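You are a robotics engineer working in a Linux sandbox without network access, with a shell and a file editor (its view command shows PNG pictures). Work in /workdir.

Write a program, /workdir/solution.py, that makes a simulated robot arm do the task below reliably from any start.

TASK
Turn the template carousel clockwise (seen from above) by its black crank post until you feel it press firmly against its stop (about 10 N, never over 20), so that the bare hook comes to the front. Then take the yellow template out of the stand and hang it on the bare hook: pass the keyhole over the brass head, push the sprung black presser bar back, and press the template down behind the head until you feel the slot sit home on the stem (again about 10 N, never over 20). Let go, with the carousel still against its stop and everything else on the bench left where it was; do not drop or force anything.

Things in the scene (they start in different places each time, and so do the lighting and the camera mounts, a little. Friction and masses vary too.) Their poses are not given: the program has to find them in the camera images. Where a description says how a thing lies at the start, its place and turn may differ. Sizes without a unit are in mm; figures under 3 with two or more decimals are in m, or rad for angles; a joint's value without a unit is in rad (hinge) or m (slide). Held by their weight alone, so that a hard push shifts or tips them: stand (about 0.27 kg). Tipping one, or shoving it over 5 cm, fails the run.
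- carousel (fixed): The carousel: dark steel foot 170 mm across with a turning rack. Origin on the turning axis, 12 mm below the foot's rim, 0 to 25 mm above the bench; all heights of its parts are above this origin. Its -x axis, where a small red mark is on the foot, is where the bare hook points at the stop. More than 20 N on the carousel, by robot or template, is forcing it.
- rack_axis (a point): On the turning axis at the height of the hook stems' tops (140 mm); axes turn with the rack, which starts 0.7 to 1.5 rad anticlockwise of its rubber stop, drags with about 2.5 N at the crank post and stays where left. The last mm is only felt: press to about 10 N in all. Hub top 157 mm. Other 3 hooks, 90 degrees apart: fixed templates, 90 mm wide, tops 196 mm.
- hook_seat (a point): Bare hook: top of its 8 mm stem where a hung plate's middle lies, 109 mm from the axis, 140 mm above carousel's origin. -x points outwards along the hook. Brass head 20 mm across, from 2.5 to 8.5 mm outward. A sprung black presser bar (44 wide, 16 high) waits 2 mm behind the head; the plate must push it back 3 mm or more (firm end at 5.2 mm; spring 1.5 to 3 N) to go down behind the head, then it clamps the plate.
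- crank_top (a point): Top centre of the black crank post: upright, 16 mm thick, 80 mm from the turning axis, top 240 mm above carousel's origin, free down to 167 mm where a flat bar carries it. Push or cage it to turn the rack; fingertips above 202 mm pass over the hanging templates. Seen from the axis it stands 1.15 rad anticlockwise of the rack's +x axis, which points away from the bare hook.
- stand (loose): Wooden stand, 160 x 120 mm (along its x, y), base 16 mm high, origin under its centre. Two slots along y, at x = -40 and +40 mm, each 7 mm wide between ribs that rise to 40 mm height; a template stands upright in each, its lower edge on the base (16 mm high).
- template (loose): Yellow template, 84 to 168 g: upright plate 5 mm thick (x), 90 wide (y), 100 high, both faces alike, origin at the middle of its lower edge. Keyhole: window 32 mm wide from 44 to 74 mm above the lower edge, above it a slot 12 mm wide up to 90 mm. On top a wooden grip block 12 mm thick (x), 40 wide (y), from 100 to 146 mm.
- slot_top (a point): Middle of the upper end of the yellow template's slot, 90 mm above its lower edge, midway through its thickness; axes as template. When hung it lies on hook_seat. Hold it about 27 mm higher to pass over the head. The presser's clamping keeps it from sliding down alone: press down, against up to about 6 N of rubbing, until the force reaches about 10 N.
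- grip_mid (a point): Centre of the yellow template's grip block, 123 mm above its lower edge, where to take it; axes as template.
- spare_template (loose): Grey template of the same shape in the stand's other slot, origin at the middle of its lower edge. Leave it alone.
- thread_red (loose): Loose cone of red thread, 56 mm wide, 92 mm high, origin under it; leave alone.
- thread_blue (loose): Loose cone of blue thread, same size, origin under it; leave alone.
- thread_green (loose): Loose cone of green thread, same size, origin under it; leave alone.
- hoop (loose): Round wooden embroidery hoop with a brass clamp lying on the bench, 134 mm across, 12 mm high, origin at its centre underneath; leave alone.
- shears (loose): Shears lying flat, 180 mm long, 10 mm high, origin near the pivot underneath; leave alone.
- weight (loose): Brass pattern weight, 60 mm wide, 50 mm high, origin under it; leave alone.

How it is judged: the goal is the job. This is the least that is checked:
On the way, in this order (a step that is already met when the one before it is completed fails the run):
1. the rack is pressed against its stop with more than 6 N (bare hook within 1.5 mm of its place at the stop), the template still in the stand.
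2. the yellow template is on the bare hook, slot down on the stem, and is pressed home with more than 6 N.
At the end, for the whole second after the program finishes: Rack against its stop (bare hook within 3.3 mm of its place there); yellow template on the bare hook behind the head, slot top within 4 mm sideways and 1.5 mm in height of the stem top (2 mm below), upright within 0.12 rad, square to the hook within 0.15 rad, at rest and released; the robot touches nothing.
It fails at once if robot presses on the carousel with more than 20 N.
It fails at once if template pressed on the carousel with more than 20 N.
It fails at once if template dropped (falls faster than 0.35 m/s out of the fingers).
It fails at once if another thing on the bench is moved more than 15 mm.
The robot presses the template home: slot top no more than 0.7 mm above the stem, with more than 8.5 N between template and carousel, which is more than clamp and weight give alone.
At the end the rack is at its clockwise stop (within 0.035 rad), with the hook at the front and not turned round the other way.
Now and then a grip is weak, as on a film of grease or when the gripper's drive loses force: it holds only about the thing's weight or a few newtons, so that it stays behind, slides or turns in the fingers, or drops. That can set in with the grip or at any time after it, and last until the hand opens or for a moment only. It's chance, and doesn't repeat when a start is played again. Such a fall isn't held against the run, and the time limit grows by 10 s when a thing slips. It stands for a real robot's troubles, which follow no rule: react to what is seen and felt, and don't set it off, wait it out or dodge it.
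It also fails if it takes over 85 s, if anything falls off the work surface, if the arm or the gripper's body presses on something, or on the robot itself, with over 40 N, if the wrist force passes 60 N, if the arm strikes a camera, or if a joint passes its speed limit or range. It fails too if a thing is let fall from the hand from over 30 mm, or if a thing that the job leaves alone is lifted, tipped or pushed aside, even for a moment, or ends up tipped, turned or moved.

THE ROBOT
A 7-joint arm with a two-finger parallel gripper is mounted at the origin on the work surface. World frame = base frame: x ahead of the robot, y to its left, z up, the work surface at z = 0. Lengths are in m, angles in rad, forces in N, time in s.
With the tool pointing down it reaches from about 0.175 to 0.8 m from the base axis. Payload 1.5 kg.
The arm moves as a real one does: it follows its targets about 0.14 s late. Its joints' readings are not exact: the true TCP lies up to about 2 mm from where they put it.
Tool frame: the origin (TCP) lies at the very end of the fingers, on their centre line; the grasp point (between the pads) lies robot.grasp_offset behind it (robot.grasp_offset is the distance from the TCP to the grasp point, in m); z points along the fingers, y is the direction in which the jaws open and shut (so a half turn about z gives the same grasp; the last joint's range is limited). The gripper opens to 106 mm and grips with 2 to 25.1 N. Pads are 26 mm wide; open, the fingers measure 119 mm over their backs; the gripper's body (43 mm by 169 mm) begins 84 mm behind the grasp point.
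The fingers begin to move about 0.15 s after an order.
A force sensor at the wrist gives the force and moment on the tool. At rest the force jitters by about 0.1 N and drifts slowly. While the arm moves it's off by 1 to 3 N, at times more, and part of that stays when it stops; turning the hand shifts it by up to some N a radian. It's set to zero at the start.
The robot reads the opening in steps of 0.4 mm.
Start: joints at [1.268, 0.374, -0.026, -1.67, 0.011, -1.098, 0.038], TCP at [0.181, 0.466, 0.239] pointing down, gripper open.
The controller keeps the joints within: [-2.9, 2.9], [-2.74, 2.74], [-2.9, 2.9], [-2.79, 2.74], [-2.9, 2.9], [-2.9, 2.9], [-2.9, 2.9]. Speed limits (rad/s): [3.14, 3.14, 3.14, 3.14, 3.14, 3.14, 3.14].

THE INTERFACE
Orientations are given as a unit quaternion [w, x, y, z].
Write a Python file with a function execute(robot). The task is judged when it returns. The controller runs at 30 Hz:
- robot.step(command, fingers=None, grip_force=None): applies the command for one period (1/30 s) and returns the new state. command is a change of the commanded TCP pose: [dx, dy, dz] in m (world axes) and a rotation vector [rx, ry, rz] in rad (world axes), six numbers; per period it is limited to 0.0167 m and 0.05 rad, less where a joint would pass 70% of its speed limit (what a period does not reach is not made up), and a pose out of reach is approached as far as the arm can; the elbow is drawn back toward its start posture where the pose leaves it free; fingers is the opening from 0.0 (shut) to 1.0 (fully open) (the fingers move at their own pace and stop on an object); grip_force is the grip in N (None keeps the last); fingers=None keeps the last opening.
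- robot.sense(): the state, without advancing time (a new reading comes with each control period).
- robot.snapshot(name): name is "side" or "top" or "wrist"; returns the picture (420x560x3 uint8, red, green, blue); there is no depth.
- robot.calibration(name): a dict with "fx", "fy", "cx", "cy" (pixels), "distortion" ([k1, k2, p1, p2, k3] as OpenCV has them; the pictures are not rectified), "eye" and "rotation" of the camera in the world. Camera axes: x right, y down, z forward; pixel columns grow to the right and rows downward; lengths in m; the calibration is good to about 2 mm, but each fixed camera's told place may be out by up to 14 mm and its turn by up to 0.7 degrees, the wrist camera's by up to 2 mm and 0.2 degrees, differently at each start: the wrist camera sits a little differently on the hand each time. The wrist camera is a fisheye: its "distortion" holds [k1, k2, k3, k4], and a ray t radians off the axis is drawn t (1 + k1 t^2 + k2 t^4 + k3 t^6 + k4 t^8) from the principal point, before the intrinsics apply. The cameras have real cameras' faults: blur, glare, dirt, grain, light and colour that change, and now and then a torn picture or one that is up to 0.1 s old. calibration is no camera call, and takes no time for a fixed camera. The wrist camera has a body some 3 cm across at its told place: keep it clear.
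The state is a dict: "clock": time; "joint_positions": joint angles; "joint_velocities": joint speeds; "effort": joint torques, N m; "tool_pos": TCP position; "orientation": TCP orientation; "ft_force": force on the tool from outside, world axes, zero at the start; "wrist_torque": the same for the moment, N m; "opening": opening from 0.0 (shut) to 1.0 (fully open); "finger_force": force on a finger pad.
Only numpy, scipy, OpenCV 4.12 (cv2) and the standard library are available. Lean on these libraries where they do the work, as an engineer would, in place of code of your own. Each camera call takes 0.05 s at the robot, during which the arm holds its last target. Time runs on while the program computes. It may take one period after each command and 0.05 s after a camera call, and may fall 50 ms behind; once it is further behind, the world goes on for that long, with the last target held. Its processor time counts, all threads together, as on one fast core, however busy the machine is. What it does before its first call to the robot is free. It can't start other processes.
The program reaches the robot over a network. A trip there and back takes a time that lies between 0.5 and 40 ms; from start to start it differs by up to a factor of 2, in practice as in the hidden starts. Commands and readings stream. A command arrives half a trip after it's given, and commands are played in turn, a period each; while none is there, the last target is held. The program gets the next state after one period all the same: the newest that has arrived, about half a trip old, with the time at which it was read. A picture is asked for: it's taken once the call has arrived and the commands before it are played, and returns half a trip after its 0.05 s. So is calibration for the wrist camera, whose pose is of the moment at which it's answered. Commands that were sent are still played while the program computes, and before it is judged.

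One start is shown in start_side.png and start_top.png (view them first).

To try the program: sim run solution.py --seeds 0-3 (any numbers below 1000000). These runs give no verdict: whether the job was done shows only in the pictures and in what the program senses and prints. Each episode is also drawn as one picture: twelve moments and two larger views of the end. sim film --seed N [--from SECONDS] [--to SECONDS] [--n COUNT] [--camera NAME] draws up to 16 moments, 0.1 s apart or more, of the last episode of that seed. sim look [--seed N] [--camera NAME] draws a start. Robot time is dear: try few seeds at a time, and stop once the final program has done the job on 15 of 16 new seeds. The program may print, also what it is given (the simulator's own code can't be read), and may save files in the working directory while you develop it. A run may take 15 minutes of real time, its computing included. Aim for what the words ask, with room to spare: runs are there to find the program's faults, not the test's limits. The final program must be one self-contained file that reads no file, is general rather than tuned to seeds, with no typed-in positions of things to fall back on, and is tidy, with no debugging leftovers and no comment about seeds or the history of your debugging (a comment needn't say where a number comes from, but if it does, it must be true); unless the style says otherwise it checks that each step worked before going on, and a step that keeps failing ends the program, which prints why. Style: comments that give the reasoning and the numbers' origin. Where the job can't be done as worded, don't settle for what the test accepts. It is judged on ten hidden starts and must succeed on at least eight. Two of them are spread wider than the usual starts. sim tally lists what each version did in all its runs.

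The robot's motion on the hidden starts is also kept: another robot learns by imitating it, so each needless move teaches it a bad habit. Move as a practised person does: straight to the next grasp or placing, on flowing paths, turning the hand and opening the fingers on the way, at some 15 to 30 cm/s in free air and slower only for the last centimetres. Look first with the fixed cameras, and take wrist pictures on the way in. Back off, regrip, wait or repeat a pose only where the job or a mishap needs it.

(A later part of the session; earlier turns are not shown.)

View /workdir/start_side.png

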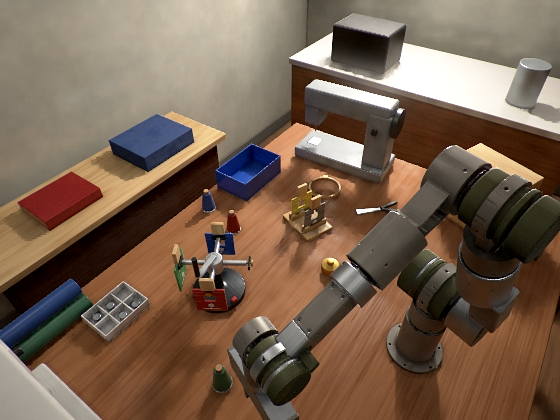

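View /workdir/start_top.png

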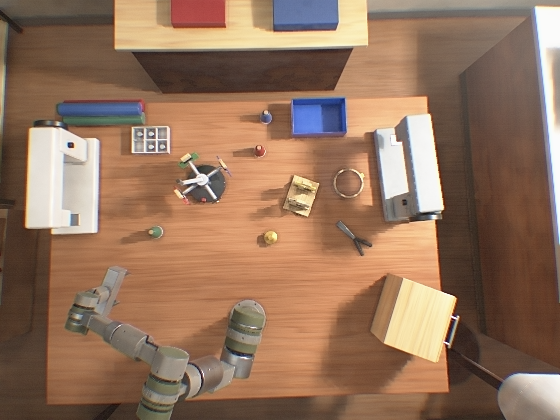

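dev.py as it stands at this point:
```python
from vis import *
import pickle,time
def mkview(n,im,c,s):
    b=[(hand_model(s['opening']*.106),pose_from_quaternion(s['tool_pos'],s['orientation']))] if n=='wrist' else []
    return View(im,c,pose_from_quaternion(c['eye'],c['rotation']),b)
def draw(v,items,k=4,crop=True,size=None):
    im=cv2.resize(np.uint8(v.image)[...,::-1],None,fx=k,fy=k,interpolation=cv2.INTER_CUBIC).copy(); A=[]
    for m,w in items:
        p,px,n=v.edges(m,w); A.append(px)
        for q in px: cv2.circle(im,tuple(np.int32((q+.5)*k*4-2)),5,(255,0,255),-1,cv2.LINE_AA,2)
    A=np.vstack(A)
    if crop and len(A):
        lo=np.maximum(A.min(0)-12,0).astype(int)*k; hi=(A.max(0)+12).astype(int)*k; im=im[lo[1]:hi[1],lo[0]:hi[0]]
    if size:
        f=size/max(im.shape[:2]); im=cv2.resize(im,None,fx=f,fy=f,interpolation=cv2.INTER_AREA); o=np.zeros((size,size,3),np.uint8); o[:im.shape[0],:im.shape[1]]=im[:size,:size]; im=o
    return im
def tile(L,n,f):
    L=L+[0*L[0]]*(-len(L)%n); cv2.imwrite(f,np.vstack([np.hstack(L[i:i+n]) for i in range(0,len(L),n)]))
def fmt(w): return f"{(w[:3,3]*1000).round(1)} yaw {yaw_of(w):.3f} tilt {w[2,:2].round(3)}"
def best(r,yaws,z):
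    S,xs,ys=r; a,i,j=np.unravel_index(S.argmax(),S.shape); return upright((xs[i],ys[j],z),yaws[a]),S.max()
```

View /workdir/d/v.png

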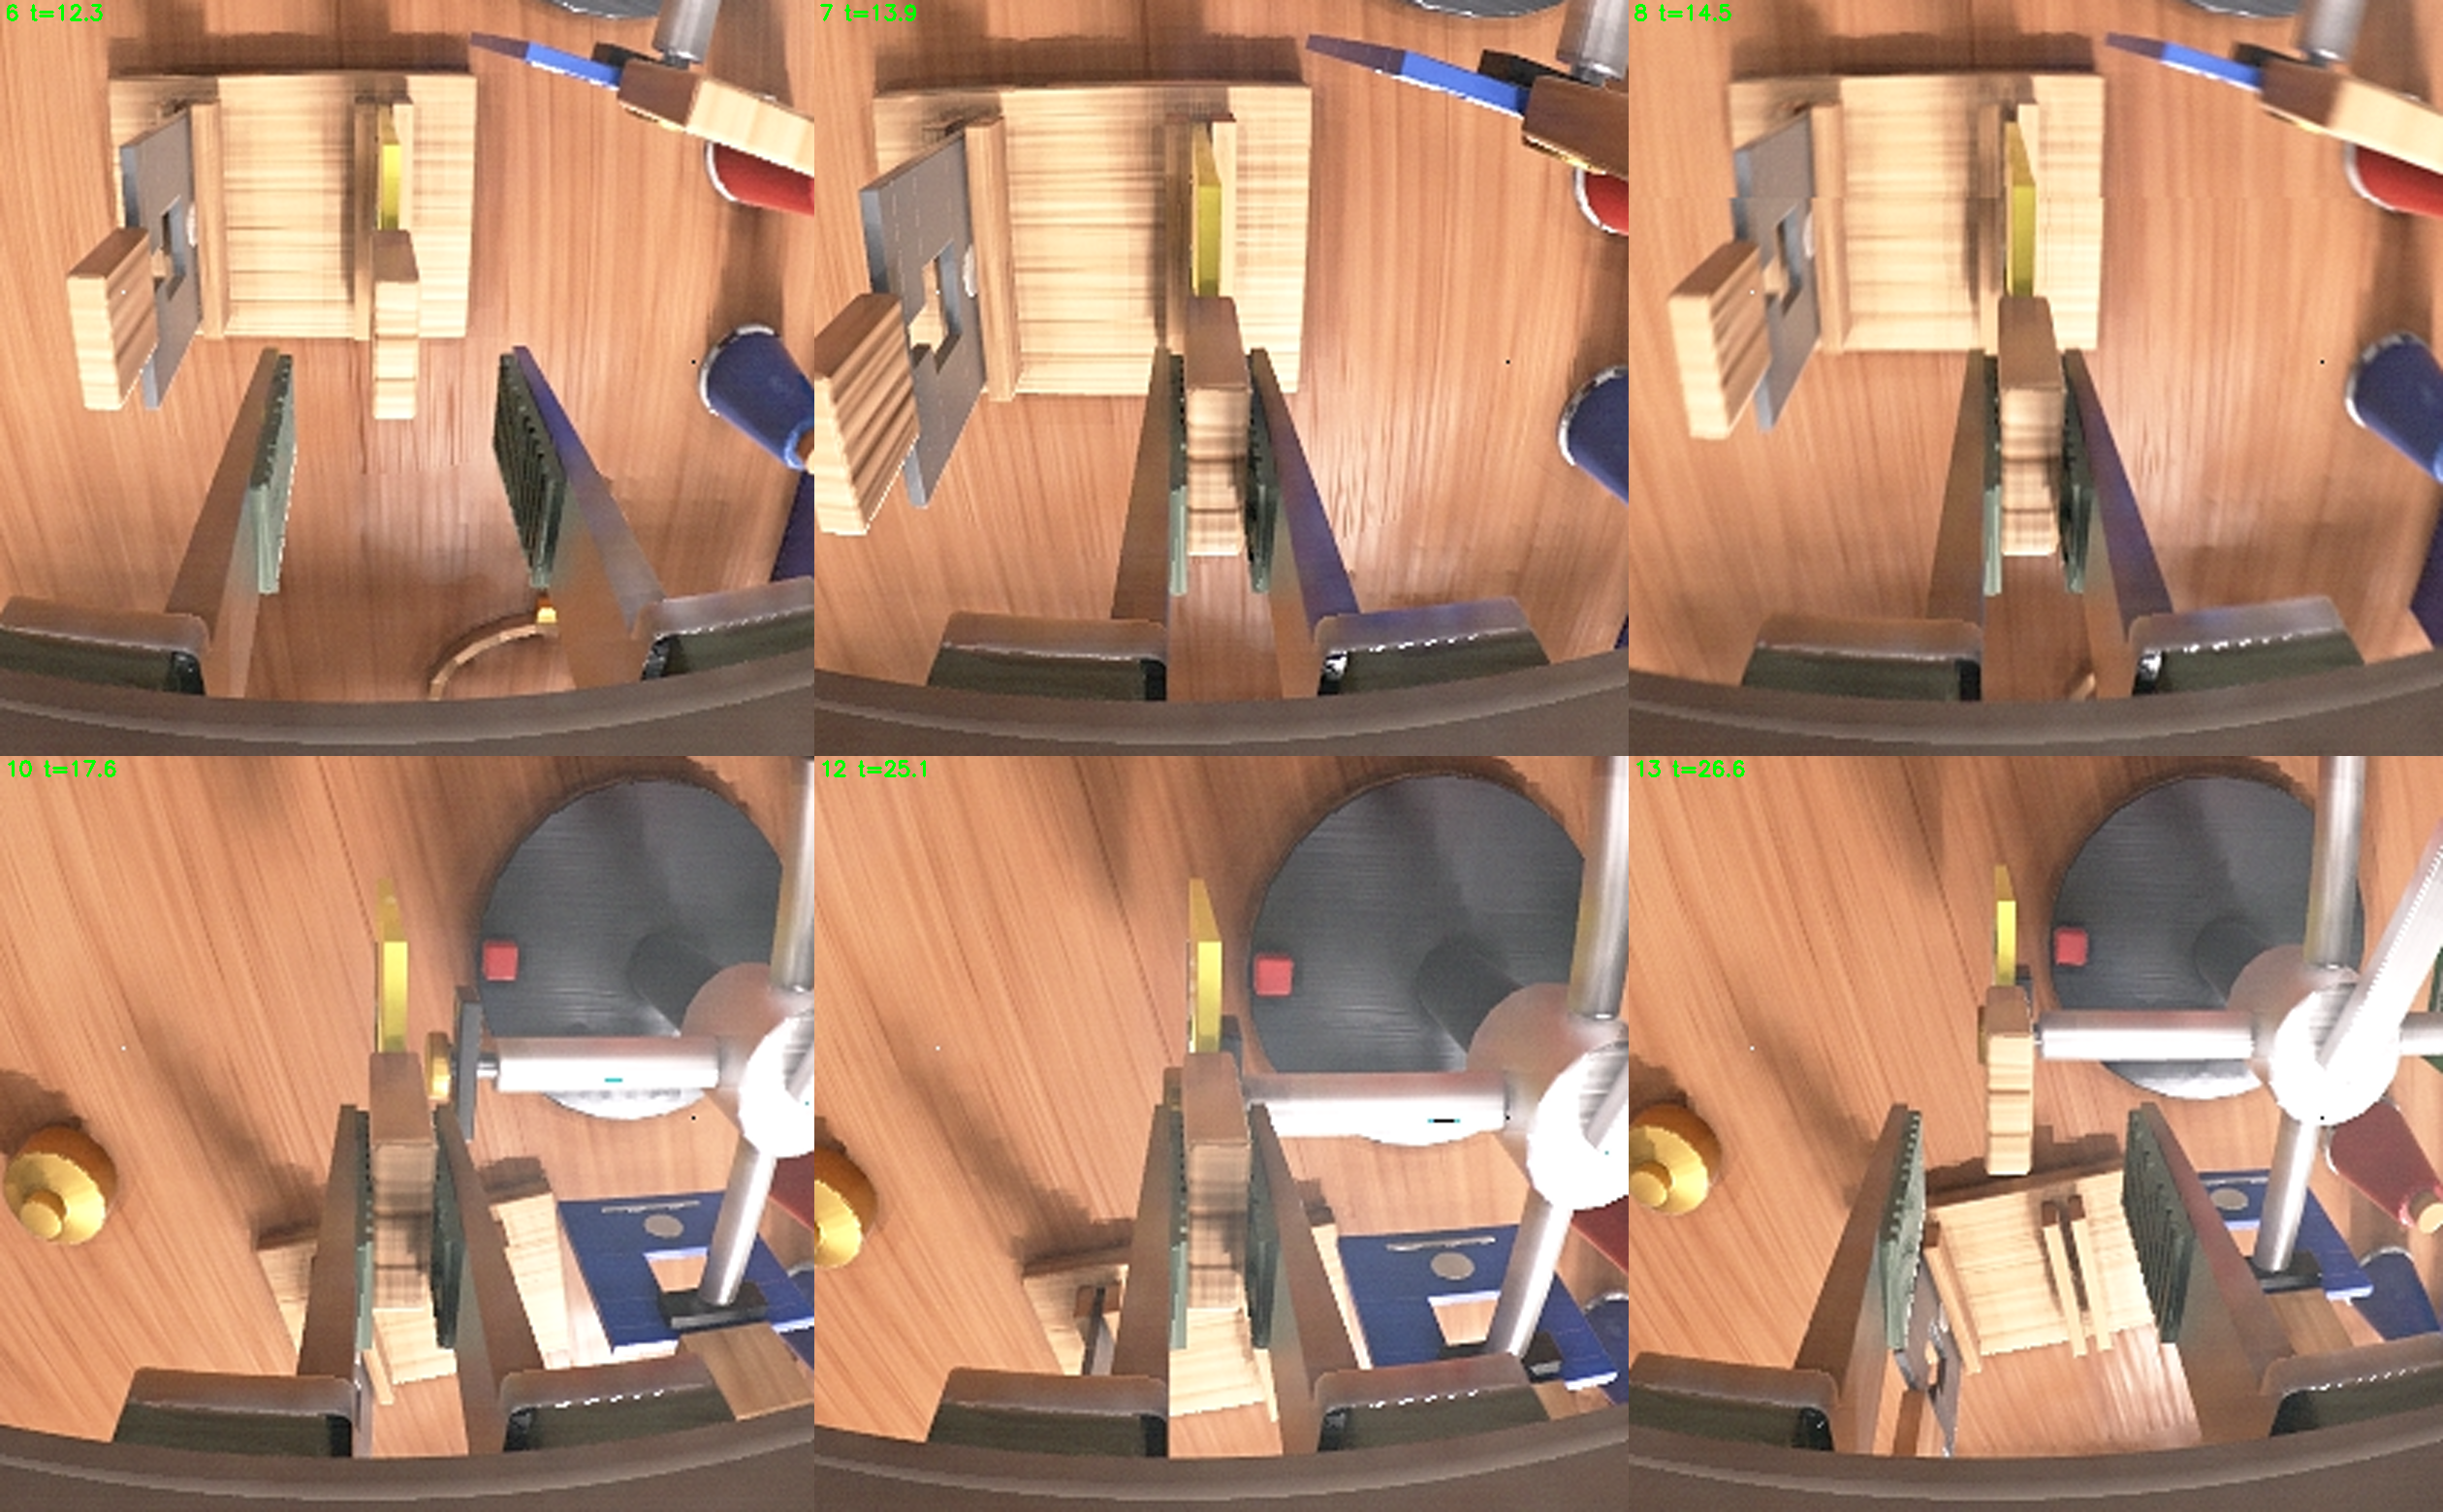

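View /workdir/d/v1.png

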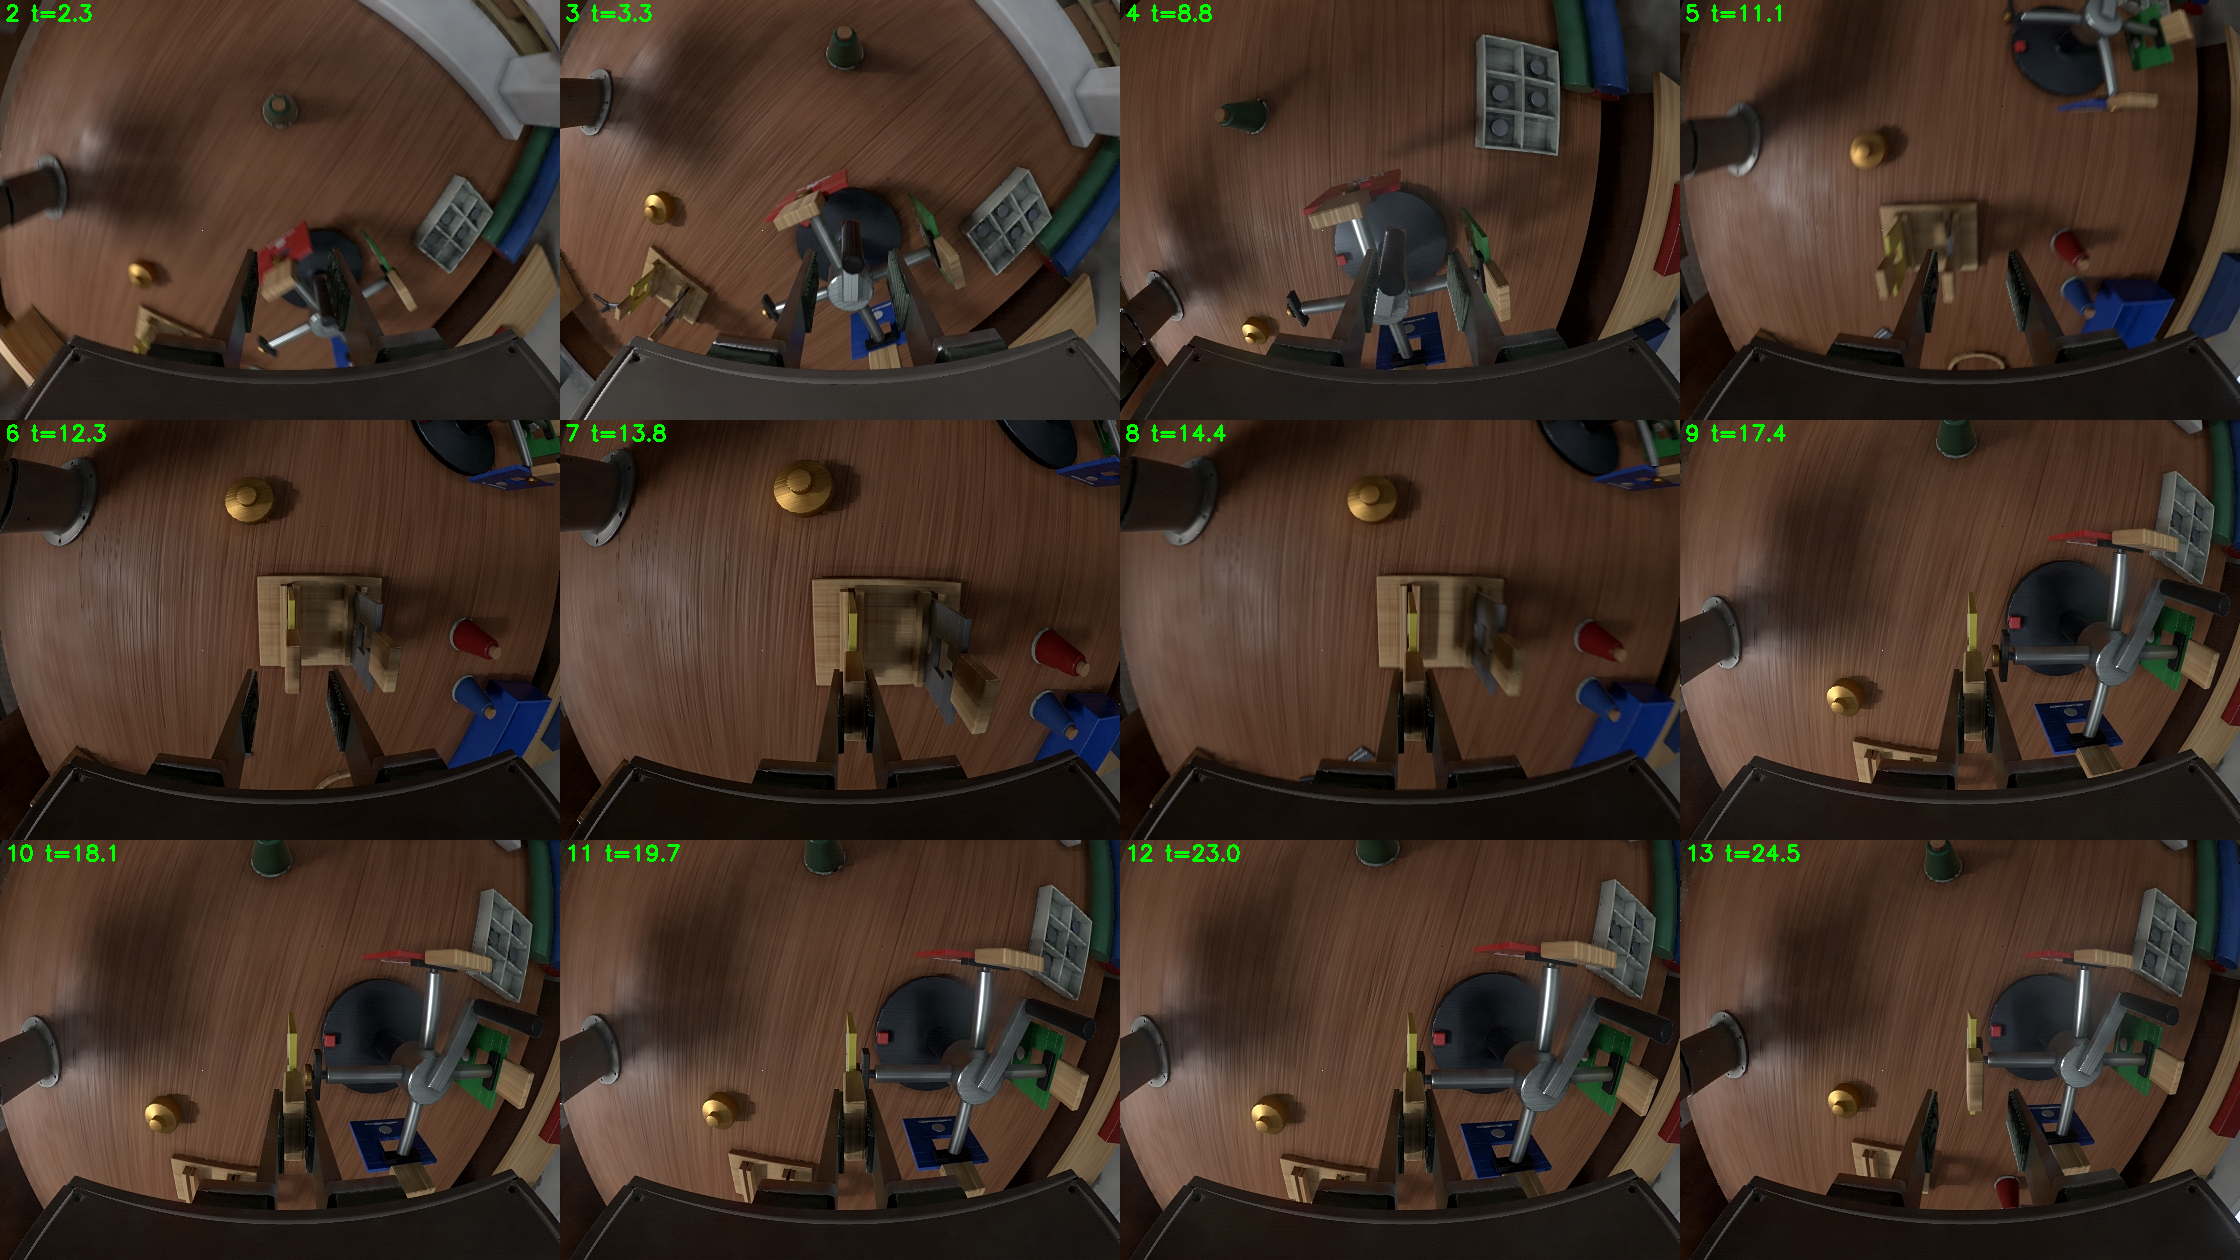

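```bash
cd /workdir; cat >> dev.py <<'E'
def load(tag):
    st,pics,cal=pickle.load(open(f'd/r_{tag}.pkl','rb')); V=[]
    for n,im,a,b,(cam,tool) in pics:
        v=View(im,cal[n],cam,[(hand_model(b['opening']*.106),tool)] if n=='wrist' else []); v.tool=tool; v.t=b['clock']; V.append(v)
    return st,V
GRIP = pose((0, 0, 0.1135)) @ upright((0, 0, 0), np.pi / 2) @ pose(rotvec=(np.pi, 0, 0))
E
cat > t6.py <<'E'
from dev import *
M=Model(template_parts(),3); L=[]
for tag,ii in (('3658',(7,10)),('757e',(7,10))):
    st,V=load(tag)
    for i in ii:
        v=V[i]; v.image=np.clip(v.image*128/np.median(v.image),0,255)
        w=v.tool@inv(GRIP)
        im=draw(v,[(M,w)],k=9,crop=False); raw=cv2.resize(np.uint8(v.image)[...,::-1],None,fx=9,fy=9,interpolation=cv2.INTER_CUBIC)
        for y,z in ((45,0),(45,100),(20,100),(20,146),(-20,146)):
            p=v.project(apply(w,np.array([[-9,y,z],[-6,y,z]])*MM)); cv2.line(im,*[tuple(np.int32((q+.5)*9)) for q in p],(255,255,0),1)
        L+=[raw[160*9:335*9,278*9:310*9],im[160*9:335*9,278*9:310*9]]
tile(L,8,'d/v.png')
E
python3 t6.py
```

View /workdir/d/v.png

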